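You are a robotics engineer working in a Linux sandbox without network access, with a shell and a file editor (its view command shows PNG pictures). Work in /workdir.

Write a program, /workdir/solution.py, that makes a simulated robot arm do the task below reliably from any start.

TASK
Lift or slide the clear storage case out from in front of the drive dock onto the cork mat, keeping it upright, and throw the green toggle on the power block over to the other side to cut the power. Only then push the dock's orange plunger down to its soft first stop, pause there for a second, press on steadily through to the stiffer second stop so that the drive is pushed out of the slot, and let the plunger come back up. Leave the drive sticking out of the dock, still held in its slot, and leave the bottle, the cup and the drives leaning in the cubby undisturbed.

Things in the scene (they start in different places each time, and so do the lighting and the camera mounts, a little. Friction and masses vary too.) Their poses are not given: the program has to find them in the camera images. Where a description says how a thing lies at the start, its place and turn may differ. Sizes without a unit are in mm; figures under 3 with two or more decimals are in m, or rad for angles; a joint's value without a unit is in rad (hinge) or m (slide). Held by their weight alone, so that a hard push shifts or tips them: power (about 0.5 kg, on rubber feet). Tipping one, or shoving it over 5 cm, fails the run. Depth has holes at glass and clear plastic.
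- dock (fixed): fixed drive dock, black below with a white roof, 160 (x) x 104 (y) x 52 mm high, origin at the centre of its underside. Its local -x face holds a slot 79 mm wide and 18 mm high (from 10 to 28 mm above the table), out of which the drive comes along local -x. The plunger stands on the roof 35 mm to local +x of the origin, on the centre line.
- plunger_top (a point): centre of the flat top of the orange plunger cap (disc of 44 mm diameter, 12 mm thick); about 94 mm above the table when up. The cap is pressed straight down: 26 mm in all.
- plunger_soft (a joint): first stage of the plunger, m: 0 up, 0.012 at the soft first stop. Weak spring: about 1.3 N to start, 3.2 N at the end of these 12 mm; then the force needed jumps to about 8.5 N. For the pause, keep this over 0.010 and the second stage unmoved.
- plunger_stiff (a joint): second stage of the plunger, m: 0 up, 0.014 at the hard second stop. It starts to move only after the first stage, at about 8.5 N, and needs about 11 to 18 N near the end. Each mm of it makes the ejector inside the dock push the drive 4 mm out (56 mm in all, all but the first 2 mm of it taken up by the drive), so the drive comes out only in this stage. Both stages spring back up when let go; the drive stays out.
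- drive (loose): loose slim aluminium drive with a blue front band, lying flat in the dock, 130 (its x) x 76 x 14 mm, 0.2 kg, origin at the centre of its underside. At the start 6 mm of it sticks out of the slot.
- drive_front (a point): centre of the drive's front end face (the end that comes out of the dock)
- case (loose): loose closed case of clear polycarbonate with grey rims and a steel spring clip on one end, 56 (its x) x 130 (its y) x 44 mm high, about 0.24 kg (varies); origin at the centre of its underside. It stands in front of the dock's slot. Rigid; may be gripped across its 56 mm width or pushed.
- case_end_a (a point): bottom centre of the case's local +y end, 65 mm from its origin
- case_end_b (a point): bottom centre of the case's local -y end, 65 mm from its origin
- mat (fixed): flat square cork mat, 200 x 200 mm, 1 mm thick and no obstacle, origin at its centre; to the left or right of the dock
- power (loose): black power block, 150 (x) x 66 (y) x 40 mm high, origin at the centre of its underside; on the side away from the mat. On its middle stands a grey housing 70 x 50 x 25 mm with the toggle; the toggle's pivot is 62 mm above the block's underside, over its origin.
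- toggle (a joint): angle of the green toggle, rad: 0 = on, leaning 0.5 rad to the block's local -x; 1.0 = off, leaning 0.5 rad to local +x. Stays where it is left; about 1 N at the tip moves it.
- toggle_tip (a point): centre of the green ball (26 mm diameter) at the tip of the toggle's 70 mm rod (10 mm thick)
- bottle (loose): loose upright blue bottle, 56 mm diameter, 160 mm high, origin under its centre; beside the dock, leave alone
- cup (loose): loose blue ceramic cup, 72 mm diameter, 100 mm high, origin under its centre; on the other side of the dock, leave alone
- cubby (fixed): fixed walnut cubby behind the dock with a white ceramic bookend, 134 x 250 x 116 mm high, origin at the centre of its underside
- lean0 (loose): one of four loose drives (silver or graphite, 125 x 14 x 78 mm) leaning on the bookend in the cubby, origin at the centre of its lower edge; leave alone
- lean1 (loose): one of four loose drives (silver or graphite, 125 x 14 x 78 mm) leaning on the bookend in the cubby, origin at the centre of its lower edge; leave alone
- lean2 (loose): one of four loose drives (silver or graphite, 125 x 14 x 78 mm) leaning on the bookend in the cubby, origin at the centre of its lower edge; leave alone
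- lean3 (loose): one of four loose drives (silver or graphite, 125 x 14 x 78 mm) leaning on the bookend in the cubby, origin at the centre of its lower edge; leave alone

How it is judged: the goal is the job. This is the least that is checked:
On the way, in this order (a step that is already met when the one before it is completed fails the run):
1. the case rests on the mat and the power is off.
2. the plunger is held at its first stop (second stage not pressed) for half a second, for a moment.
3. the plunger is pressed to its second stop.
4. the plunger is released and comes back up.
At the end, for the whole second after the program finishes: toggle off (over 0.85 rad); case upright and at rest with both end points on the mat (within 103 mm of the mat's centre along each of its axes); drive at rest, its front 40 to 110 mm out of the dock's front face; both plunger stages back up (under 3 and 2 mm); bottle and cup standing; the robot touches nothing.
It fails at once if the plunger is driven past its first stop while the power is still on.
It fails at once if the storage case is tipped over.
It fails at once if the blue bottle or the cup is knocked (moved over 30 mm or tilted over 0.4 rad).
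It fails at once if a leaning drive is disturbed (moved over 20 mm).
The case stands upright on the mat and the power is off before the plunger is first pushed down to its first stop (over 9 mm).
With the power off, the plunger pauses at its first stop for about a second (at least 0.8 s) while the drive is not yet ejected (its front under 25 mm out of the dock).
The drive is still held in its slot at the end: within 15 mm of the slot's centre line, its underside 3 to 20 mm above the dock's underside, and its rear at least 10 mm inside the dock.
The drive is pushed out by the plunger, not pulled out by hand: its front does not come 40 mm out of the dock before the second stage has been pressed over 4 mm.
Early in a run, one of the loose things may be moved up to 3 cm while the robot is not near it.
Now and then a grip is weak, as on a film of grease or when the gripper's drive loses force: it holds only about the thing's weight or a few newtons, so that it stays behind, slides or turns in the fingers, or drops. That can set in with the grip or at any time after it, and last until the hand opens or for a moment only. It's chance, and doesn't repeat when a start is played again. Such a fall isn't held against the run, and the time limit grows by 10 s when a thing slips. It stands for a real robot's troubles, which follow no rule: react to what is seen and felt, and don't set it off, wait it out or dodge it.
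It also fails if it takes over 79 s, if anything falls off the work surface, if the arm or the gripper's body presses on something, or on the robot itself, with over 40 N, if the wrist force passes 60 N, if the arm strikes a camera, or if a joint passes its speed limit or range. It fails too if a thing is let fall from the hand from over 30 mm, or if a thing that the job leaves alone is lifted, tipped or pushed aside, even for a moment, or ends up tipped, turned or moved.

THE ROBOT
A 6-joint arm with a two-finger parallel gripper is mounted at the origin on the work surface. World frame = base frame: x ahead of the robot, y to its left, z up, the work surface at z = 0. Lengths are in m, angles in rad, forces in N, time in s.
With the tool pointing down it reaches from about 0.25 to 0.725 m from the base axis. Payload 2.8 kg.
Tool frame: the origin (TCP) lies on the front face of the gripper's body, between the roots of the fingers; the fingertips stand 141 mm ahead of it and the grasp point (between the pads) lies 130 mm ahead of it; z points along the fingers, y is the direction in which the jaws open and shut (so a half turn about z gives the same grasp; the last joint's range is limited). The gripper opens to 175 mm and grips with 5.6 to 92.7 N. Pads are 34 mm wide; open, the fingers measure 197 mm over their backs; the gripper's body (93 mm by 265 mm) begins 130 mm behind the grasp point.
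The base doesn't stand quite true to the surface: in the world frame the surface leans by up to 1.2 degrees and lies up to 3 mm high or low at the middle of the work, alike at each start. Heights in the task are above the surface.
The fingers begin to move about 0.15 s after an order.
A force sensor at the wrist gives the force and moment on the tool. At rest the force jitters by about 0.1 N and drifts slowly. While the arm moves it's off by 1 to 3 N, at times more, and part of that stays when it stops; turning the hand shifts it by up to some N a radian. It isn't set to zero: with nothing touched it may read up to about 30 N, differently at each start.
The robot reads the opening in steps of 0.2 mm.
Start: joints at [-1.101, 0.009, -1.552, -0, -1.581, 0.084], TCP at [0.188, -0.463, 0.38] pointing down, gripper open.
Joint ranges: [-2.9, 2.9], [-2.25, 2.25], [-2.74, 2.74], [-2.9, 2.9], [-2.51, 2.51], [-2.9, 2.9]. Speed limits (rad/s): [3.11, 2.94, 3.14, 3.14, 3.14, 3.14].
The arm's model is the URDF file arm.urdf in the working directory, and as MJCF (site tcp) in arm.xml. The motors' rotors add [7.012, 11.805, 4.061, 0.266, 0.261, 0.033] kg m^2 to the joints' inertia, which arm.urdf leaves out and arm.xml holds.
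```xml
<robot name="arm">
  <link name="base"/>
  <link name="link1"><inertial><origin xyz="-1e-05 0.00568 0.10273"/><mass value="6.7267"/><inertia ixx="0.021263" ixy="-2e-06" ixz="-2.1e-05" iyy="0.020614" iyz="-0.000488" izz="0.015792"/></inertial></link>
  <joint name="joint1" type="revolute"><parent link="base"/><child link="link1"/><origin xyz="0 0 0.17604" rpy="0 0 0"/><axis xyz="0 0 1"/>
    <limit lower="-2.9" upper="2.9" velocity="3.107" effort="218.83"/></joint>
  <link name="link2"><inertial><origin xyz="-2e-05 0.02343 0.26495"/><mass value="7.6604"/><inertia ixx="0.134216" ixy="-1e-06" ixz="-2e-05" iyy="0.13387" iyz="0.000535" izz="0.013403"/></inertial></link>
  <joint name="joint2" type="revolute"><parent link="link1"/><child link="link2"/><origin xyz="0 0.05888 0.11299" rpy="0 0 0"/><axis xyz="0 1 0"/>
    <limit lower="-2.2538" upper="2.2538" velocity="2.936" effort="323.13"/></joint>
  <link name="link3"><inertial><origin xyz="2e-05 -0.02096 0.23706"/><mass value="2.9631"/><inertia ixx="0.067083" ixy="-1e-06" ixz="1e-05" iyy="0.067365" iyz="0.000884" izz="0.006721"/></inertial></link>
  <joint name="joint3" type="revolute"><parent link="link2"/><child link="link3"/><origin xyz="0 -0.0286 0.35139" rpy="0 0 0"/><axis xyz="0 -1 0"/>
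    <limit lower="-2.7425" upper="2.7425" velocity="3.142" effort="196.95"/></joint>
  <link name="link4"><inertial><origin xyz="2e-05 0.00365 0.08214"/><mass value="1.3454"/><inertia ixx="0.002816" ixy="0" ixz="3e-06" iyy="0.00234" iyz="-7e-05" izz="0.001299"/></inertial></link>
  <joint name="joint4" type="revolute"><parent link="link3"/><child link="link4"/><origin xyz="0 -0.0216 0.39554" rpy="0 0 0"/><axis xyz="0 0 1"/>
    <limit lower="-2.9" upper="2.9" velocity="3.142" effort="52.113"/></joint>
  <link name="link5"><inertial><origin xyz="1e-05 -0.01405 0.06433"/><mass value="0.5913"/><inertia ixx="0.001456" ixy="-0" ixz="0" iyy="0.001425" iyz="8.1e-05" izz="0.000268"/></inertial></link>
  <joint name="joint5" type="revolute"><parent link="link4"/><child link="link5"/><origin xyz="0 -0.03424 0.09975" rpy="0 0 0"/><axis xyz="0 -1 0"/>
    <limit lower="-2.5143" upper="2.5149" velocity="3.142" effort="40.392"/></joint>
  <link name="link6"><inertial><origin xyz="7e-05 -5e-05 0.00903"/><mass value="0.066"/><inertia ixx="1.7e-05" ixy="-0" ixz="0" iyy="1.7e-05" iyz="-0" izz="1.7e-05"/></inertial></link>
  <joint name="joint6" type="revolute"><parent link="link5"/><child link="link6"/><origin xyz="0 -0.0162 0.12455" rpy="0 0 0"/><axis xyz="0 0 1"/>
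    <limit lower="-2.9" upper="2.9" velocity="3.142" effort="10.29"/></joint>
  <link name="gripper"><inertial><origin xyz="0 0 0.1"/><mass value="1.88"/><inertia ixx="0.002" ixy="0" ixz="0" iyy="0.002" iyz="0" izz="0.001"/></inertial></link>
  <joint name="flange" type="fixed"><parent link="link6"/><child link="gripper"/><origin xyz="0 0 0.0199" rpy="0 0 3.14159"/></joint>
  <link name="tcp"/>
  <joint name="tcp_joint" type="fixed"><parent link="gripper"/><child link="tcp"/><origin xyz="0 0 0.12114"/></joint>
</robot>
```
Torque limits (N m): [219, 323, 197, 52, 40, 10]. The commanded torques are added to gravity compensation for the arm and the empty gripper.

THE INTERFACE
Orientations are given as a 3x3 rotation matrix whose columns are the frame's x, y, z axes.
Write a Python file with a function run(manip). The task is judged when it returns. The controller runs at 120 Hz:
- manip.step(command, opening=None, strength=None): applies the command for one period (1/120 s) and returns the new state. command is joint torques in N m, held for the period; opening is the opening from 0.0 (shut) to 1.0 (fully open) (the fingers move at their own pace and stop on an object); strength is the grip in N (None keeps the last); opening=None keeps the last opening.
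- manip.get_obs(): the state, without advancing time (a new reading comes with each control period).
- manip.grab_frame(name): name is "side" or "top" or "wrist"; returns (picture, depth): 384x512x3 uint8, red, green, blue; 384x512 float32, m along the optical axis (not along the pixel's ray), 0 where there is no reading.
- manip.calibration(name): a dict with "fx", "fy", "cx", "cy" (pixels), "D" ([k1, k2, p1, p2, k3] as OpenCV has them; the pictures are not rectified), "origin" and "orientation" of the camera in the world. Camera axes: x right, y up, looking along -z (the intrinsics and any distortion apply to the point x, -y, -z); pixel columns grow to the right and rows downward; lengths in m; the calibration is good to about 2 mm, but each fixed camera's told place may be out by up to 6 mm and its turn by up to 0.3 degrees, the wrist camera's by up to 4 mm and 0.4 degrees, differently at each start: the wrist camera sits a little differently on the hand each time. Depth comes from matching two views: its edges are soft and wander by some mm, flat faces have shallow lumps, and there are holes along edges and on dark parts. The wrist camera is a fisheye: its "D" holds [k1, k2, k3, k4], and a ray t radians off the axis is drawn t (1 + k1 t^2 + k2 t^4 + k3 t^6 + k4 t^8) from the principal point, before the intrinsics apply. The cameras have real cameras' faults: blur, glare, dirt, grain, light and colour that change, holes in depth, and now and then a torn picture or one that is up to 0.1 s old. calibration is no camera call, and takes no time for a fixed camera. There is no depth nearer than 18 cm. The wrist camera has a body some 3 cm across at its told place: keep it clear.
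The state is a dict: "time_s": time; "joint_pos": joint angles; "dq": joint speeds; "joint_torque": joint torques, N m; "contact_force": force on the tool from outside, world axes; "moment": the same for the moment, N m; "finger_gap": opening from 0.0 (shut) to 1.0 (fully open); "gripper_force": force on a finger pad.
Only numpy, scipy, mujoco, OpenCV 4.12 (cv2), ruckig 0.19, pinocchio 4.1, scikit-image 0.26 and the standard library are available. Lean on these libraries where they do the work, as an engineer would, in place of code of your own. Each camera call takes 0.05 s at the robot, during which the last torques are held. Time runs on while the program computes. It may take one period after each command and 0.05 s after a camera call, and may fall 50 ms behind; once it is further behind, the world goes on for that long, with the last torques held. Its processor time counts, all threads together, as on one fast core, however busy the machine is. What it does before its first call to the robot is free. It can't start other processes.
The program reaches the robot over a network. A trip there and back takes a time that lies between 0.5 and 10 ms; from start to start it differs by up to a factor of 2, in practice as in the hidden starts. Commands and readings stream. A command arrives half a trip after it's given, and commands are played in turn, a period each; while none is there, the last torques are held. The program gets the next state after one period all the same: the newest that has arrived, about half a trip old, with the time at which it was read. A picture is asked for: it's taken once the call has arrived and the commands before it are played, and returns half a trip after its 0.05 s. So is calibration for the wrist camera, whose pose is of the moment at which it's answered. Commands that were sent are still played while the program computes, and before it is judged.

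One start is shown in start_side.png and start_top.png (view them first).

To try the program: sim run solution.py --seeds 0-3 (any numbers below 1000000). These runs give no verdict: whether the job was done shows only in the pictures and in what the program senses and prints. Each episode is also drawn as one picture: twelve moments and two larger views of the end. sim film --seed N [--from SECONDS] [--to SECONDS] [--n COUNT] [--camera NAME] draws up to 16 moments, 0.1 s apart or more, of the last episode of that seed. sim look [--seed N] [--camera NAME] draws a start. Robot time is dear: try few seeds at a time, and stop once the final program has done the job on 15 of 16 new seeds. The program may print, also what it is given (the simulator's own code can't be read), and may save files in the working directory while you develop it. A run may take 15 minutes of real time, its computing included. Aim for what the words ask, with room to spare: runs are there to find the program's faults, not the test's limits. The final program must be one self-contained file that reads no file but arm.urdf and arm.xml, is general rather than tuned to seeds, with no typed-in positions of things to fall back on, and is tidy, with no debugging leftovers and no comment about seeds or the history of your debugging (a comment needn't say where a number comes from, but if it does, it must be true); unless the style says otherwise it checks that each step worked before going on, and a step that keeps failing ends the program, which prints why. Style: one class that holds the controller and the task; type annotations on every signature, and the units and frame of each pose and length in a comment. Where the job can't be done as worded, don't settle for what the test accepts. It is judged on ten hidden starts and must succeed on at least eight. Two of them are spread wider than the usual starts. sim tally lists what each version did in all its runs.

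View /workdir/start_side.png

View /workdir/start_top.png

```bash
cd /workdir; ls -la; cat arm.xml; sim --help; nproc; python -V
```

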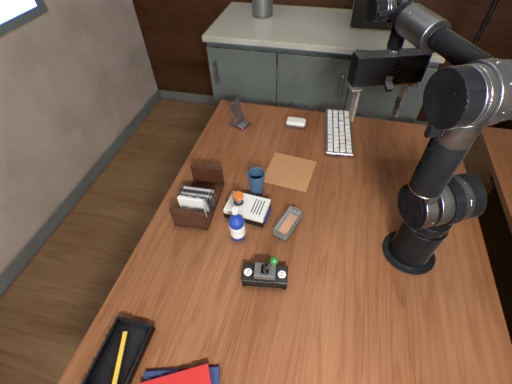

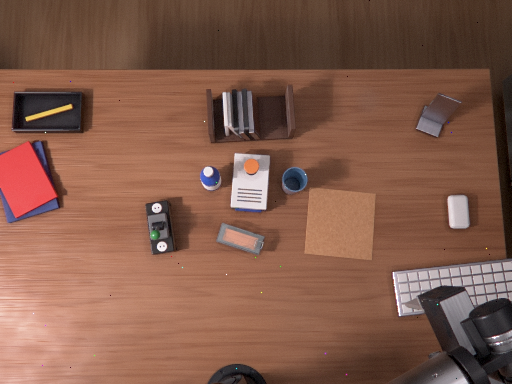

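```text
total 540
drwxr-xr-x  3 agent agent   4096 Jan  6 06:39 .
drwxr-xr-x 23 root  root    4096 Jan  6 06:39 ..
-rw-r--r--  1 agent agent   3052 Jan  1  1970 arm.urdf
-rw-r--r--  1 agent agent   2090 Jan  1  1970 arm.xml
drwxr-xr-x  2 agent agent   4096 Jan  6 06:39 pics
-rw-r--r--  1 agent agent 242529 Jan  1  1970 start_side.png
-rw-r--r--  1 agent agent 284223 Jan  1  1970 start_top.png
<mujoco model="arm">
  <compiler angle="radian" eulerseq="XYZ"/>
  <worldbody>
    <body name="link1" pos="0 0 0.17604" euler="0 0 0">
      <joint name="joint1" axis="0 0 1" range="-2.9 2.9" armature="7.01"/>
      <inertial pos="-1e-05 0.00568 0.10273" mass="6.7267" fullinertia="0.021263 0.020614 0.015792 -2e-06 -2.1e-05 -0.000488"/>
      <body name="link2" pos="0 0.05888 0.11299" euler="0 0 0">
        <joint name="joint2" axis="0 1 0" range="-2.2538 2.2538" armature="11.8"/>
        <inertial pos="-2e-05 0.02343 0.26495" mass="7.6604" fullinertia="0.134216 0.13387 0.013403 -1e-06 -2e-05 0.000535"/>
        <body name="link3" pos="0 -0.0286 0.35139" euler="0 0 0">
          <joint name="joint3" axis="0 -1 0" range="-2.7425 2.7425" armature="4.06"/>
          <inertial pos="2e-05 -0.02096 0.23706" mass="2.9631" fullinertia="0.067083 0.067365 0.006721 -1e-06 1e-05 0.000884"/>
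          <body name="link4" pos="0 -0.0216 0.39554" euler="0 0 0">
            <joint name="joint4" axis="0 0 1" range="-2.9 2.9" armature="0.266"/>
            <inertial pos="2e-05 0.00365 0.08214" mass="1.3454" fullinertia="0.002816 0.00234 0.001299 0 3e-06 -7e-05"/>
            <body name="link5" pos="0 -0.03424 0.09975" euler="0 0 0">
              <joint name="joint5" axis="0 -1 0" range="-2.5143 2.5149" armature="0.261"/>
              <inertial pos="1e-05 -0.01405 0.06433" mass="0.5913" fullinertia="0.001456 0.001425 0.000268 -0 0 8.1e-05"/>
              <body name="link6" pos="0 -0.0162 0.12455" euler="0 0 0">
                <joint name="joint6" axis="0 0 1" range="-2.9 2.9" armature="0.0325"/>
                <inertial pos="7e-05 -5e-05 0.00903" mass="0.066" fullinertia="1.7e-05 1.7e-05 1.7e-05 -0 0 -0"/>
                <body name="gripper" pos="0 0 0.0199" euler="0 0 3.14159">
                  <inertial pos="0 0 0.100" mass="1.88" diaginertia="0.002 0.002 0.001"/>
                  <site name="tcp" pos="0 0 0.12114"/>
                </body>
              </body>
            </body>
          </body>
        </body>
      </body>
    </body>
  </worldbody>
</mujoco>usage: sim [-h] {run,look,film,tally} ...

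positional arguments:
  {run,look,film,tally}

options:
  -h, --help            show this help message and exit
4
Python 3.13.15
```

```bash
cd /workdir; for c in run look film tally; do sim $c --help; done; ls pics; sim tally
```

```text
usage: sim run [-h] [--seeds SEEDS] [--film] program

positional arguments:
  program

options:
  -h, --help     show this help message and exit
  --seeds SEEDS
  --film
usage: sim look [-h] [--seed SEED] [--camera CAMERA]

options:
  -h, --help       show this help message and exit
  --seed SEED
  --camera CAMERA
usage: sim film [-h] [--seed SEED] [--from START] [--to STOP] [--n N]
                [--camera CAMERA]

options:
  -h, --help       show this help message and exit
  --seed SEED
  --from START
  --to STOP
  --n N
  --camera CAMERA
usage: sim tally [-h] [program]

positional arguments:
  program

options:
  -h, --help  show this help message and exit
no runs yet
```

```bash
cd /workdir; for s in 0 1 2 3 4 5 6 7; do sim look --seed $s --camera top; done; sim look --seed 0 --camera wrist; sim look --seed 1; ls pics
```

```text
picture: /workdir/pics/look_1.png
picture: /workdir/pics/look_2.png
picture: /workdir/pics/look_3.png
picture: /workdir/pics/look_4.png
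picture: /workdir/pics/look_5.png
picture: /workdir/pics/look_6.png
picture: /workdir/pics/look_7.png
picture: /workdir/pics/look_8.png
picture: /workdir/pics/look_9.png
picture: /workdir/pics/look_10.png
look_1.png
look_10.png
look_2.png
look_3.png
look_4.png
look_5.png
look_6.png
look_7.png
look_8.png
look_9.png
```

```bash
cd /workdir; python -c "
import cv2,numpy as np
im=[cv2.imread(f'pics/look_{i}.png') for i in range(1,11)]
print([i.shape for i in im])
im=[cv2.resize(i,(512,384)) for i in im]
cv2.imwrite('m.png',np.vstack([np.hstack(im[0:3]),np.hstack(im[3:6]),np.hstack(im[6:9])]))
"
```

View /workdir/m.png

```text
[(384, 512, 3), (384, 512, 3), (384, 512, 3), (384, 512, 3), (384, 512, 3), (384, 512, 3), (384, 512, 3), (384, 512, 3), (384, 512, 3), (384, 512, 3)]
```

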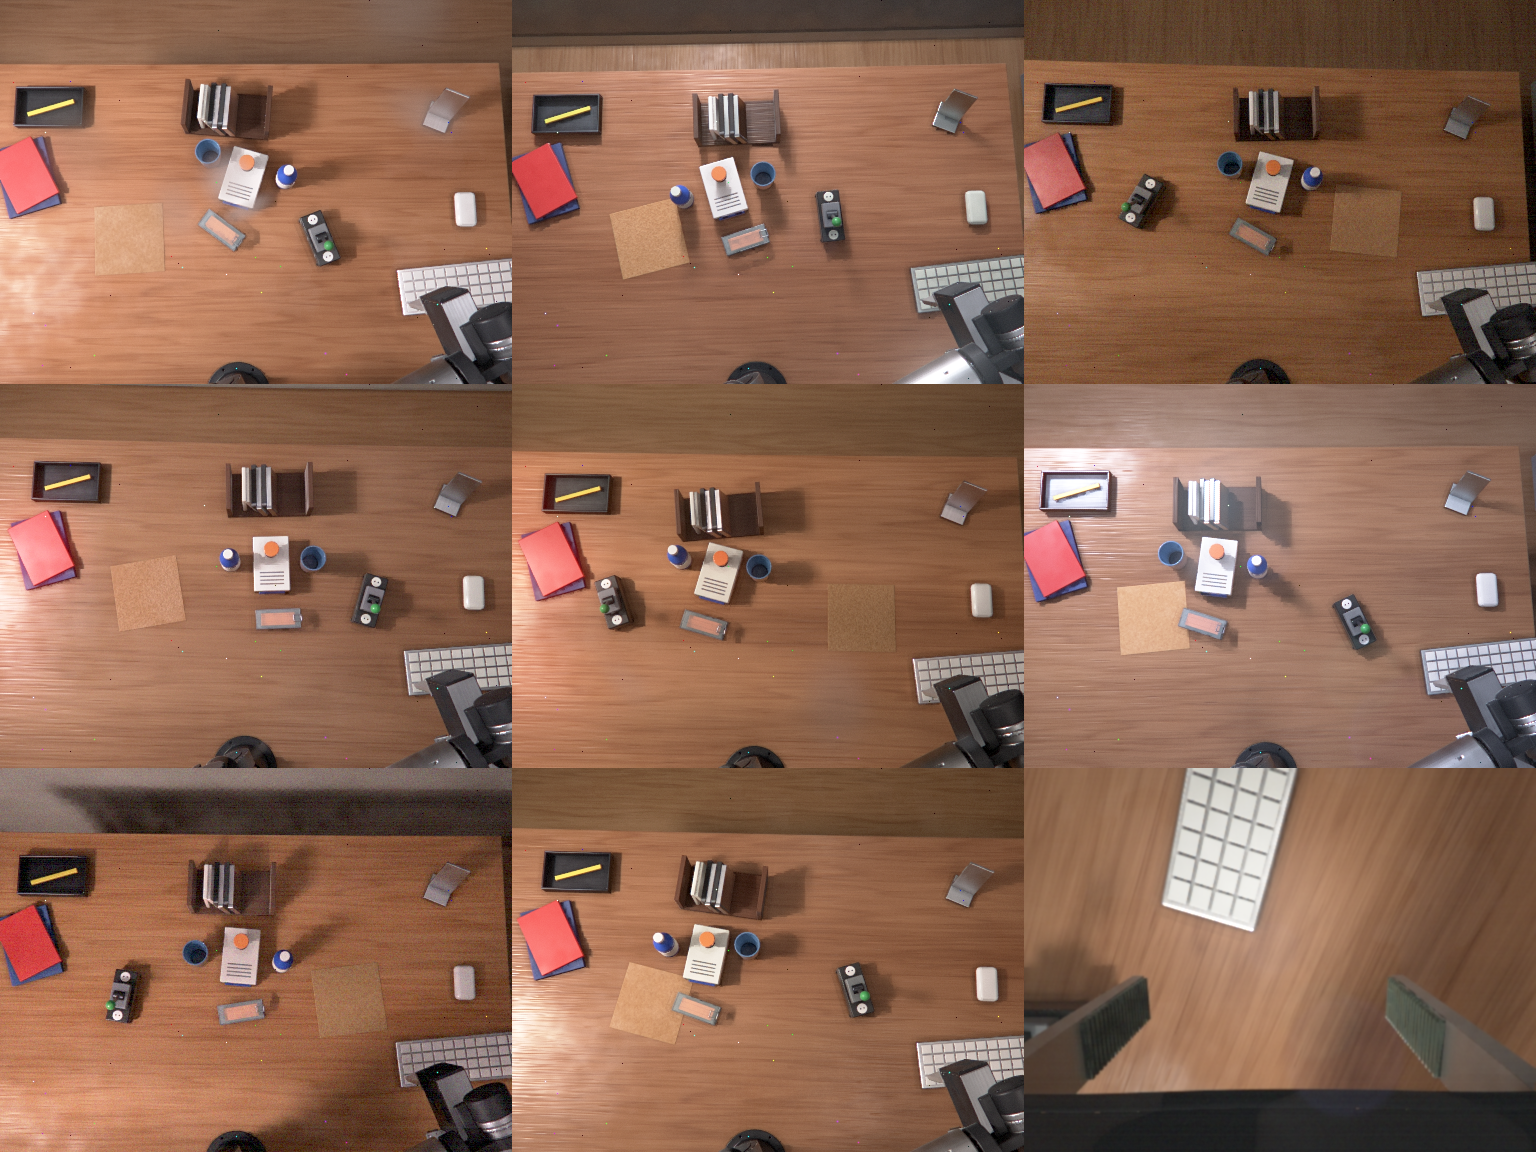

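```bash
cd /workdir; mkdir -p data; cat > probe.py <<'EOF'
import numpy as np, mujoco, pickle, time
from scipy.spatial.transform import Rotation as Rot
DT=1/120
def down(yaw):
    c,s=np.cos(yaw),np.sin(yaw)
    return np.array([[c,s,0],[s,-c,0],[0,0,-1.]])
def run(manip):
    m=mujoco.MjModel.from_xml_path('arm.xml'); m.opt.gravity[:]=0; d=mujoco.MjData(m)
    def fk(q):
        d.qpos[:]=q; mujoco.mj_kinematics(m,d); mujoco.mj_comPos(m,d)
        J=np.zeros((6,6)); mujoco.mj_jacSite(m,d,J[:3],J[3:],0)
        return d.site_xpos[0].copy(), d.site_xmat[0].reshape(3,3).copy(), J
    def ik(p,R,q):
        q=q.copy()
        for _ in range(100):
            a,B,J=fk(q); e=np.r_[p-a,Rot.from_matrix(R@B.T).as_rotvec()]
            s=np.linalg.solve(J,e); q+=s*min(1,0.3/max(abs(s).max(),1e-9))
            if abs(e).max()<1e-6: break
        return q
    o=manip.get_obs(); print(o)
    q0=np.array(o['joint_pos']); p,R,_=fk(q0); print(p,R)
    log=[]; frames=[]
    def grab(n):
        t=manip.get_obs()['time_s']
        im,dp=manip.grab_frame(n); c=manip.calibration(n)
        ob=manip.get_obs(); frames.append(dict(name=n,im=im,dp=dp,cal=c,q=np.array(ob['joint_pos']),t=t))
        return c
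    for n in ['top','top','side','wrist']:
        c=grab(n); print(n,c)
    print('cam in tool',R.T@(np.array(c['origin'])-p), R.T@np.array(c['orientation']))
    I=np.zeros(6); st={'o':o,'q':q0}
    def step(qd,vd,ad,op=None):
        o=st['o']; q=np.array(o['joint_pos']); v=np.array(o['dq'])
        d.qpos[:]=q; d.qvel[:]=vd; w=22
        I[:]+=(qd-q)*DT*w*w*5
        d.qacc[:]=ad+w*w*(qd-q)+1.6*w*(vd-v)+I
        mujoco.mj_inverse(m,d); tau=d.qfrc_inverse.copy()
        st['o']=o2=manip.step(tau,op)
        log.append(np.r_[o['time_s'],qd,vd,q,v,tau,o['joint_torque'],o['contact_force'],o['moment'],o['finger_gap'],o['gripper_force']])
    def go(p,R,T,op=None):
        a=st['q']; b=ik(np.array(p),R,a); n=int(T/DT)
        for i in range(1,n+1):
            s=i/n
            step(a+(b-a)*(10*s**3-15*s**4+6*s**5),(b-a)*(30*s**2-60*s**3+30*s**4)/T,(b-a)*(60*s-180*s**2+120*s**3)/T**2,op)
        st['q']=b
        for i in range(60): step(b,0*b,0*b,op)
        print(np.round(b,2),np.round(fk(np.array(st['o']['joint_pos']))[0]-p,5))
    y0=np.arctan2(R[1,0],R[0,0]); print('yaw',y0)
    go(p,R,0.2)
    go([0.45,-0.25,0.40],down(y0+0.6),2.0); grab('wrist')
    go([0.45,0.0,0.36],down(y0+1.19),1.5); grab('wrist')
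    go([0.45,0.25,0.40],down(y0+1.19),1.5,0.0); grab('wrist')
    go([0.45,0.0,0.36],down(y0+1.19+1.57),2.0,0.5); grab('wrist'); grab('side')
    go([0.45,0.0,0.34],down(y0+1.19+1.57),3.0,0.0); grab('wrist'); grab('side')
    pickle.dump((np.array(log),frames),open(f'data/probe_{time.time():.0f}.pkl','wb'))
EOF
time sim run probe.py --seeds 0; ls data pics
```

```text
seed 0: ran (15.19 s)
  peaks (forces smoothed over 0.04 s; joint_speed as a share of its limit): {'wrist_N': 1.37, 'joint_speed': 0.62}
  printed:
    {'time_s': 0.0, 'joint_pos': array([-1.10143519e+00,  8.90139684e-03, -1.55294137e+00,  1.17106595e-04,
           -1.58090441e+00,  8.35207007e-02]), 'dq': array([ 4.02744524e-04, -2.32849163e-04, -8.13114225e-04, -3.37357533e-04,
           -6.70649390e-04, -2.77434093e-05]), 'joint_torque': array([ 3.02985768e-01, -2.56168030e+01,  2.56773563e+01, -1.15834348e+00,
            2.76401067e-02,  8.18895847e-03]), 'contact_force': array([  5.58159709,  10.92496828, -18.31189689]), 'moment': array([ 0.35345727, -0.01541661,  0.09902017]), 'gripper_force': 0.0, 'finger_gap': 0.9997713501772035}
    [ 0.18807878 -0.46310119  0.3792449 ] [[ 3.76341166e-01 -9.26481059e-01 -4.17770053e-04]
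     [-9.26480426e-01 -3.76341397e-01  1.08263093e-03]
     [-1.16026122e-03 -2.03828106e-05 -9.99999327e-01]]
    top {'fx': 485.03999999999996, 'fy': 485.03999999999996, 'cx': 253.1, 'cy': 195.9, 'D': array([0.0227, 0.    , 0.    , 0.    , 0.    ]), 'origin': array([ 0.38099495, -0.04144528,  1.41963449]), 'orientation': array([[-7.30997763e-03,  9.91555450e-01, -1.29477229e-01],
           [-9.99973236e-01, -7.20920281e-03,  1.24699645e-03],
           [ 3.03038521e-04,  1.29482879e-01,  9.91581611e-01]])}
    top {'fx': 485.03999999999996, 'fy': 485.03999999999996, 'cx': 253.1, 'cy': 195.9, 'D': array([0.0227, 0.    , 0.    , 0.    , 0.    ]), 'origin': array([ 0.38099495, -0.04144528,  1.41963449]), 'orientation': array([[-7.30997763e-03,  9.91555450e-01, -1.29477229e-01],
           [-9.99973236e-01, -7.20920281e-03,  1.24699645e-03],
           [ 3.03038521e-04,  1.29482879e-01,  9.91581611e-01]])}
    side {'fx': 313.704, 'fy': 313.30400000000003, 'cx': 260.084, 'cy': 197.78, 'D': array([-0.04974,  0.06047,  0.00043,  0.00074, -0.02034]), 'origin': array([0.37219056, 0.67088962, 0.96736143]), 'orientation': array([[-0.95992232,  0.23061722, -0.1592634 ],
           [-0.27890283, -0.73004814,  0.62389336],
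           [ 0.0276106 ,  0.64330818,  0.7651093 ]])}
    wrist {'fx': 338.72, 'fy': 339.5733333333334, 'cx': 255.5, 'cy': 191.5, 'D': array([ 0.36997,  1.08953, -2.08584,  0.91086]), 'origin': array([ 0.21032718, -0.54310003,  0.48001625]), 'orientation': array([[-9.26019825e-01,  3.67611864e-01,  8.57251517e-02],
           [-3.77474526e-01, -9.01512437e-01, -2.11632485e-01],
           [-5.16321845e-04, -2.28334937e-01,  9.73582503e-01]])}
    cam in tool [ 0.08237343  0.00949209 -0.10086718] [[ 1.22397850e-03  9.73846033e-01  2.27205648e-01]
     [ 9.99999129e-01 -1.30432508e-03  2.03491329e-04]
     [ 4.94519250e-04  2.27205201e-01 -9.73846781e-01]]
    yaw -1.1849521124946514
    [-1.1   0.01 -1.55  0.   -1.58  0.08] [ 2.e-05  1.e-05 -4.e-05]
    [-0.43  0.05 -1.47 -0.   -1.62  0.16] [5.e-05 6.e-05 0.e+00]
    [ 0.09 -0.13 -1.73  0.   -1.55  0.09] [1.e-05 9.e-05 1.e-05]
    [ 0.59  0.05 -1.47 -0.   -1.62  0.58] [-5.e-05  5.e-05  2.e-05]
    [ 0.09 -0.13 -1.73  0.   -1.55 -1.48] [-0.e+00  0.e+00 -1.e-05]
    [ 0.09 -0.13 -1.77 -0.   -1.51 -1.48] [ 1.e-05 -1.e-05 -7.e-05]
seed 0 drawn, picture: /workdir/pics/film_1_0.png
1 run
data:
probe_1799217768.pkl

pics:
film_1_0.png
look_1.png
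look_10.png
look_2.png
look_3.png
look_4.png
look_5.png
look_6.png
look_7.png
look_8.png
look_9.png

real	0m52.416s
user	0m0.100s
sys	0m0.028s
```

```bash
cd /workdir; python -c "import matplotlib; print(matplotlib.__version__)"; python -c "
import pickle,glob,cv2,numpy as np
L,F=pickle.load(open(glob.glob('data/probe*')[0],'rb'))
def dv(f):
    d=f['dp']; v=d[d>0]; lo,hi=np.percentile(v,[1,90]); x=cv2.applyColorMap(np.clip((d-lo)/(hi-lo)*255,0,255).astype(np.uint8),cv2.COLORMAP_JET); x[d==0]=0; return x
ims=[np.vstack([f['im'][...,::-1],dv(f)]) for f in F]
cv2.imwrite('m.png',np.vstack([np.hstack([ims[0],ims[4],ims[5]]),np.hstack([ims[6],ims[7],ims[9]])]))
cv2.imwrite('m2.png',cv2.resize(np.hstack([F[8]['im'],F[10]['im']])[...,::-1],None,fx=1.8,fy=1.8,interpolation=cv2.INTER_CUBIC))
np.set_printoptions(precision=3,suppress=True,linewidth=200)
print([f['t'] for f in F])
print(np.unique(np.round(np.diff(L[:,0]),4),return_counts=True))
for r in L[::20]: print(round(r[0],2),(r[1:7]-r[13:19])*1000,r[25:31],r[37:40],r[43:])
"
```

View /workdir/m.png

View /workdir/m2.png

View /workdir/pics/film_1_0.png

```text
[0.0, 0.0583, 0.1167, 0.175, 3.4333, 5.5, 7.5667, 10.1417, 10.2083, 13.7667, 13.8333]
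(array([0.008, 0.008, 0.075, 0.083, 0.133, 0.242]), array([1052,  526,    2,    1,    1,    1]))
0.0 [0. 0. 0. 0. 0. 0.] [-0.115  0.09   0.145 -0.     0.013  0.   ] [  5.582  10.925 -18.312] [1. 0.]
0.4 [-0.049 -0.033  0.017 -0.022  0.018 -0.03 ] [-0.23  -0.288  0.128 -0.016  0.002 -0.001] [  5.646  11.031 -18.229] [1. 0.]
0.57 [-0.021 -0.071  0.034  0.034 -0.067 -0.113] [-0.259 -0.675  0.313 -0.006 -0.004 -0.004] [  5.532  10.687 -18.408] [1. 0.]
0.73 [-0.101 -0.042  0.081 -0.008  0.024 -0.08 ] [-0.734 -0.5    0.51  -0.027  0.005 -0.004] [  5.481  10.982 -18.384] [1. 0.]
0.9 [-0.089 -0.007  0.067  0.119  0.026 -0.071] [-0.655 -0.343  0.588  0.004  0.015 -0.006] [  5.588  10.945 -18.192] [1. 0.]
1.07 [ 1.502  0.109  0.353  0.005 -0.134  0.131] [14.922  1.577  2.962  0.434  0.037  0.005] [  4.587  11.147 -18.265] [1. 0.]
1.23 [ 1.044  1.237  1.78   0.018 -1.179  2.077] [15.617 14.241  7.34   0.466 -0.188  0.067] [  4.574  11.113 -18.59 ] [1. 0.]
1.4 [ 0.372  0.786  0.885  0.03  -3.751  6.818] [16.956 11.111  6.622  0.517 -1.191  0.223] [  4.51   12.193 -19.088] [1. 0.]
1.57 [ 0.226  0.284  0.248  0.027 -4.819 11.407] [16.075 11.524  6.42   0.495 -1.617  0.358] [  3.589  10.372 -18.228] [1. 0.]
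1.73 [ 0.226  0.056  0.074  0.    -1.394  4.11 ] [14.304 11.174  6.186  0.436 -1.61   0.332] [  5.9    11.794 -18.365] [1. 0.]
1.9 [ 0.093  0.021  0.03  -0.072 -0.246  0.677] [11.031 10.912  5.974  0.33  -1.646  0.333] [  5.612  10.28  -18.363] [1. 0.]
2.07 [ 0.058 -0.032  0.035 -0.044  0.033  0.079] [ 7.617 10.095  5.768  0.223 -1.644  0.335] [  5.359   9.804 -18.714] [1. 0.]
2.23 [-0.036 -0.054 -0.015 -0.134  0.028 -0.087] [ 4.096 10.211  5.478  0.069 -1.614  0.331] [  4.729  11.925 -17.571] [1. 0.]
2.4 [-0.118  0.066  0.021 -0.115  0.089 -0.095] [ 1.898 10.558  5.356  0.008 -1.577  0.328] [  4.642  11.144 -19.319] [1. 0.]
2.57 [-0.132  0.003 -0.017 -0.11   0.052 -0.23 ] [ 0.874 10.777  5.454 -0.071 -1.542  0.324] [  4.304  11.092 -17.745] [1. 0.]
2.73 [-0.197 -0.024 -0.057 -0.149  0.027 -0.295] [ 2.031  9.997  5.462 -0.043 -1.543  0.319] [  4.518  11.738 -19.246] [1. 0.]
2.9 [-0.085  0.03  -0.032 -0.105  0.006 -0.426] [ 7.061 10.935  5.791  0.094 -1.525  0.312] [  3.939  10.649 -18.386] [1. 0.]
3.07 [-0.145 -0.02   0.012 -0.1   -0.009 -0.426] [ 7.117 10.856  5.943  0.081 -1.521  0.309] [  3.623  10.623 -18.306] [1. 0.]
3.23 [-0.121 -0.042 -0.036 -0.087  0.02  -0.405] [ 6.796 10.47   5.766  0.07  -1.53   0.302] [  3.65   10.544 -18.678] [1. 0.]
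3.4 [-0.138  0.022 -0.081 -0.117  0.049 -0.364] [ 6.485 10.952  5.491  0.019 -1.515  0.298] [  3.757  10.642 -18.364] [1. 0.]
3.63 [ 0.308 -1.432 -1.983 -0.131  0.623 -0.915] [ 16.6   -16.978  -7.499   0.363  -1.633   0.265] [  2.581   9.587 -19.469] [1. 0.]
3.8 [ 0.113 -2.2   -3.423 -0.094  4.69  -4.843] [ 19.611 -18.172  -9.272   0.458  -0.181   0.131] [  4.157   8.719 -17.441] [1. 0.]
3.97 [  0.193  -0.661  -1.208  -0.062  12.175 -13.626] [ 18.514 -16.349  -8.702   0.395   1.905  -0.167] [  2.645   9.551 -18.739] [1. 0.]
4.13 [  0.15   -0.195  -0.42   -0.072   5.046 -20.667] [ 13.876 -14.435  -7.932   0.215   1.433  -0.398] [  3.742   5.843 -18.759] [1. 0.]
4.3 [ 0.155 -0.073 -0.115 -0.112  1.032 -7.08 ] [  7.911 -11.517  -6.127  -0.004   1.472  -0.337] [  3.868   9.601 -16.869] [1. 0.]
4.47 [-0.01   0.054  0.066 -0.127  0.04  -0.252] [ 1.749 -7.614 -4.522 -0.198  1.499 -0.32 ] [  2.701  12.578 -20.238] [1. 0.]
4.63 [-0.122  0.054  0.135 -0.137 -0.116  0.968] [-1.854 -5.662 -3.26  -0.311  1.533 -0.308] [  3.525  11.141 -18.99 ] [1. 0.]
4.8 [-0.188  0.029  0.147 -0.123 -0.172  0.704] [-1.013 -5.742 -3.621 -0.297  1.537 -0.304] [  1.925  10.136 -19.015] [1. 0.]
4.97 [-0.171  0.091  0.065 -0.128 -0.144  0.325] [ 6.067 -9.348 -5.579 -0.103  1.519 -0.305] [  2.489   9.749 -18.274] [1. 0.]
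5.13 [-0.106  0.096  0.052 -0.119 -0.096  0.386] [  7.546 -10.263  -5.971  -0.089   1.516  -0.301] [  2.309   9.454 -18.371] [1. 0.]
5.3 [-0.104  0.066  0.02  -0.088 -0.151  0.363] [ 7.105 -9.968 -6.047 -0.108  1.477 -0.297] [  2.52    9.678 -18.534] [1. 0.]
5.47 [-0.17   0.052  0.035 -0.122 -0.157  0.311] [ 6.549 -9.728 -5.822 -0.165  1.462 -0.293] [  2.442   9.638 -18.36 ] [1. 0.]
5.7 [ 0.249  1.424  1.965 -0.081 -0.662  3.91 ] [15.664 16.679  8.009  0.046  1.631 -0.104] [  2.335   8.544 -17.924] [1. 0.]
5.87 [ 0.239  2.036  3.304 -0.066 -4.816 27.661] [18.834 16.569  9.689  0.122  0.133  0.533] [  2.348   6.843 -18.538] [0.855 0.   ]
6.03 [  0.236   0.692   1.22   -0.031 -11.98   18.729] [18.083 15.951  8.907  0.121 -1.927  0.503] [  3.325   8.334 -17.917] [0.617 0.   ]
6.2 [ 0.216  0.127  0.329 -0.12  -4.948  6.001] [13.947 13.427  7.697  0.008 -1.599  0.5  ] [  2.062   8.64  -17.602] [0.376 0.   ]
6.37 [ 0.083  0.079  0.08  -0.076 -0.965  1.405] [ 8.557 10.676  5.868 -0.149 -1.649  0.479] [  1.743   8.637 -18.651] [0.135 0.   ]
6.53 [-0.03   0.029  0.032 -0.081 -0.042 -0.802] [ 2.658  7.896  4.479 -0.359 -1.672  0.429] [  0.619   8.813 -17.788] [0.005 0.   ]
6.7 [-0.195 -0.013 -0.077 -0.157  0.139 -2.48 ] [-1.447  6.051  3.295 -0.532 -1.637  0.362] [  4.377  10.463 -17.017] [0.003 0.   ]
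6.87 [-0.19  -0.112 -0.159 -0.17   0.177 -3.52 ] [-0.721  6.181  3.349 -0.552 -1.584  0.309] [  2.382  10.649 -17.126] [0.003 0.   ]
7.03 [-0.112 -0.002 -0.085 -0.127  0.171 -3.249] [ 6.361 10.427  5.543 -0.354 -1.526  0.297] [  2.478   9.367 -18.309] [0.003 0.   ]
7.2 [-0.143 -0.01  -0.027 -0.126  0.145 -3.245] [ 7.317 11.497  5.954 -0.332 -1.492  0.259] [  2.444   9.607 -18.503] [0.003 0.   ]
7.37 [-0.084 -0.027 -0.119 -0.082  0.094 -3.206] [ 7.147 11.267  5.602 -0.341 -1.486  0.215] [  2.351   9.645 -18.474] [0.003 0.   ]
7.53 [-0.098  0.014 -0.08  -0.083  0.157 -3.293] [ 6.692 11.684  5.548 -0.374 -1.437  0.17 ] [  2.396   9.533 -18.425] [0.003 0.   ]
7.78 [-1.687 -0.603 -0.925 -0.155  0.409 -9.802] [-13.336  -0.4    -0.537  -1.018  -1.537  -0.215] [  2.336   9.694 -18.363] [0.003 0.   ]
7.94 [ -2.075  -2.685  -3.957  -0.11    2.313 -25.641] [-13.022 -16.255  -8.67   -0.99   -1.072  -0.613] [  1.95   11.153 -17.176] [0.148 0.   ]
8.11 [ -0.625  -0.916  -1.497  -0.134   7.05  -15.289] [-14.089 -13.584  -7.704  -1.021   0.725  -0.727] [  1.765   9.844 -17.032] [0.386 0.   ]
8.28 [-0.251 -0.316 -0.529 -0.085  9.447 -9.38 ] [-13.932 -14.316  -7.781  -1.019   1.588  -0.825] [  2.599   9.387 -18.414] [0.495 0.   ]
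8.44 [-0.18  -0.039 -0.172 -0.103  2.988 -6.998] [-12.195 -13.195  -7.424  -0.985   1.465  -0.88 ] [  0.745   7.357 -18.207] [0.501 0.   ]
8.61 [-0.118  0.026 -0.099 -0.113  0.528 -4.45 ] [ -9.716 -12.075  -6.825  -0.91    1.506  -0.874] [  2.197   5.448 -20.509] [0.501 0.   ]
8.78 [-0.039 -0.012 -0.029 -0.096  0.029 -0.965] [ -7.183 -10.719  -6.179  -0.849   1.528  -0.803] [  5.855   6.2   -18.417] [0.501 0.   ]
8.94 [ 0.057  0.042  0.039 -0.054 -0.085  2.925] [-4.894 -9.477 -5.173 -0.81   1.545 -0.68 ] [  0.898   4.523 -18.991] [0.501 0.   ]
9.11 [ 0.084  0.041  0.033 -0.118 -0.091  6.233] [-3.385 -8.27  -4.678 -0.796  1.548 -0.533] [  1.607   4.818 -18.211] [0.501 0.   ]
9.28 [ 0.125  0.011  0.052 -0.073 -0.094  8.411] [-2.193 -8.053 -4.552 -0.788  1.577 -0.387] [  3.331   4.928 -17.806] [0.501 0.   ]
9.44 [ 0.146  0.059  0.09  -0.083 -0.17   8.683] [-3.658 -8.342 -4.728 -0.845  1.53  -0.293] [  3.057   5.311 -17.366] [0.501 0.   ]
9.61 [ 0.089  0.043  0.041 -0.124 -0.094  6.749] [ -7.028 -10.018  -5.671  -0.958   1.514  -0.272] [  3.588   5.346 -18.154] [0.501 0.   ]
9.78 [ 0.07   0.11   0.08  -0.081 -0.104  6.655] [-7.275 -9.7   -5.855 -0.965  1.51  -0.19 ] [  3.312   5.396 -18.175] [0.501 0.   ]
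9.94 [ 0.115  0.065  0.043 -0.156 -0.041  6.664] [ -6.835 -10.134  -5.832  -0.996   1.509  -0.099] [  3.531   5.523 -18.41 ] [0.501 0.   ]
10.11 [ 0.069  0.029  0.057 -0.122 -0.127  6.686] [ -6.75  -10.194  -5.429  -1.002   1.486  -0.009] [  3.211   5.538 -18.241] [0.501 0.   ]
10.4 [ 0.094  0.053  0.014 -0.119 -0.067  6.659] [-6.345 -9.523 -5.676 -1.005  1.492  0.081] [  3.374   5.476 -18.325] [0.501 0.   ]
10.57 [ 0.076  0.011 -0.201 -0.162  0.275  6.658] [-5.949 -9.391 -6.165 -1.02   1.599  0.171] [  3.303   5.209 -18.268] [0.355 0.   ]
10.73 [ 0.056  0.099 -0.012 -0.144  0.023  6.694] [-5.877 -8.109 -5.97  -1.018  1.508  0.261] [  3.572   5.222 -18.405] [0.117 0.   ]
10.9 [ 0.048  0.193  0.043 -0.148 -0.217  6.686] [-5.723 -6.94  -5.926 -1.035  1.53   0.351] [  3.654   5.422 -18.045] [0.004 0.   ]
11.07 [ 0.071  0.365  0.049 -0.11  -0.084  2.192] [-5.575 -3.97  -6.071 -1.032  1.549  0.314] [  3.629   5.538 -18.485] [0.003 0.   ]
11.23 [ 0.104  0.543  0.06  -0.109 -0.102 -0.009] [-5.081 -0.269 -6.107 -1.026  1.531  0.313] [  3.317   5.868 -18.204] [0.003 0.   ]
11.4 [ 0.053  0.743  0.167 -0.139 -0.147 -0.224] [-4.954  4.857 -6.063 -1.026  1.533  0.312] [  3.267   5.212 -18.183] [0.003 0.   ]
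11.57 [ 0.148  1.015  0.227 -0.098 -0.159 -0.2  ] [-4.245 11.275 -5.871 -1.     1.545  0.309] [  3.195   5.583 -18.16 ] [0.003 0.   ]
11.73 [ 0.132  0.486  0.113 -0.124 -0.086 -0.25 ] [-4.558 10.004 -6.062 -1.023  1.532  0.305] [  3.973   5.055 -18.072] [0.003 0.   ]
11.9 [ 0.027  0.144 -0.011 -0.116  0.005 -0.221] [-4.296 10.806 -5.971 -1.046  1.554  0.304] [  3.733   5.174 -18.255] [0.003 0.   ]
12.07 [ 0.094 -0.026  0.069 -0.11  -0.001 -0.187] [-3.795 10.116 -5.696 -1.046  1.54   0.301] [  3.686   5.217 -18.41 ] [0.003 0.   ]
12.23 [ 0.044  0.001 -0.032 -0.113  0.014 -0.189] [-3.763 10.81  -6.033 -1.055  1.524  0.299] [  3.505   5.615 -17.903] [0.003 0.   ]
12.4 [ 0.101  0.058  0.011 -0.114 -0.009 -0.21 ] [-3.262 11.039 -5.773 -1.055  1.535  0.297] [  2.993   5.64  -18.226] [0.003 0.   ]
12.57 [ 0.054 -0.002 -0.045 -0.139  0.006 -0.188] [-3.027 10.396 -5.968 -1.083  1.517  0.293] [  3.446   5.979 -18.326] [0.003 0.   ]
12.73 [ 0.081 -0.017 -0.036 -0.136 -0.061 -0.221] [-2.873  9.8   -5.692 -1.088  1.526  0.29 ] [  3.249   5.397 -18.098] [0.003 0.   ]
12.9 [ 0.118  0.081  0.021 -0.085  0.002 -0.21 ] [-2.3   11.444 -5.792 -1.076  1.513  0.287] [  3.427   5.629 -18.154] [0.003 0.   ]
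13.07 [ 0.129  0.064  0.056 -0.121 -0.042 -0.157] [-1.772 11.559 -5.761 -1.086  1.506  0.285] [  3.648   5.522 -18.217] [0.003 0.   ]
13.23 [ 0.072 -0.06  -0.018 -0.101 -0.033 -0.202] [-1.763  9.884 -5.867 -1.109  1.513  0.283] [  3.509   5.494 -18.238] [0.003 0.   ]
13.4 [ 0.112 -0.091  0.002 -0.122 -0.025 -0.204] [-1.465  9.946 -5.924 -1.12   1.512  0.279] [  3.379   5.397 -18.165] [0.003 0.   ]
13.57 [ 0.122 -0.111 -0.023 -0.117  0.011 -0.205] [-1.099  9.216 -5.849 -1.127  1.529  0.276] [  3.228   5.423 -18.171] [0.003 0.   ]
13.73 [ 0.075 -0.152 -0.015 -0.031 -0.036 -0.206] [-0.89   8.425 -5.786 -1.121  1.497  0.274] [  3.573   5.485 -17.984] [0.003 0.   ]
Traceback (most recent call last):
  File "<string>", line 1, in <module>
    import matplotlib; print(matplotlib.__version__)
    ^^^^^^^^^^^^^^^^^
ModuleNotFoundError: No module named 'matplotlib'
```

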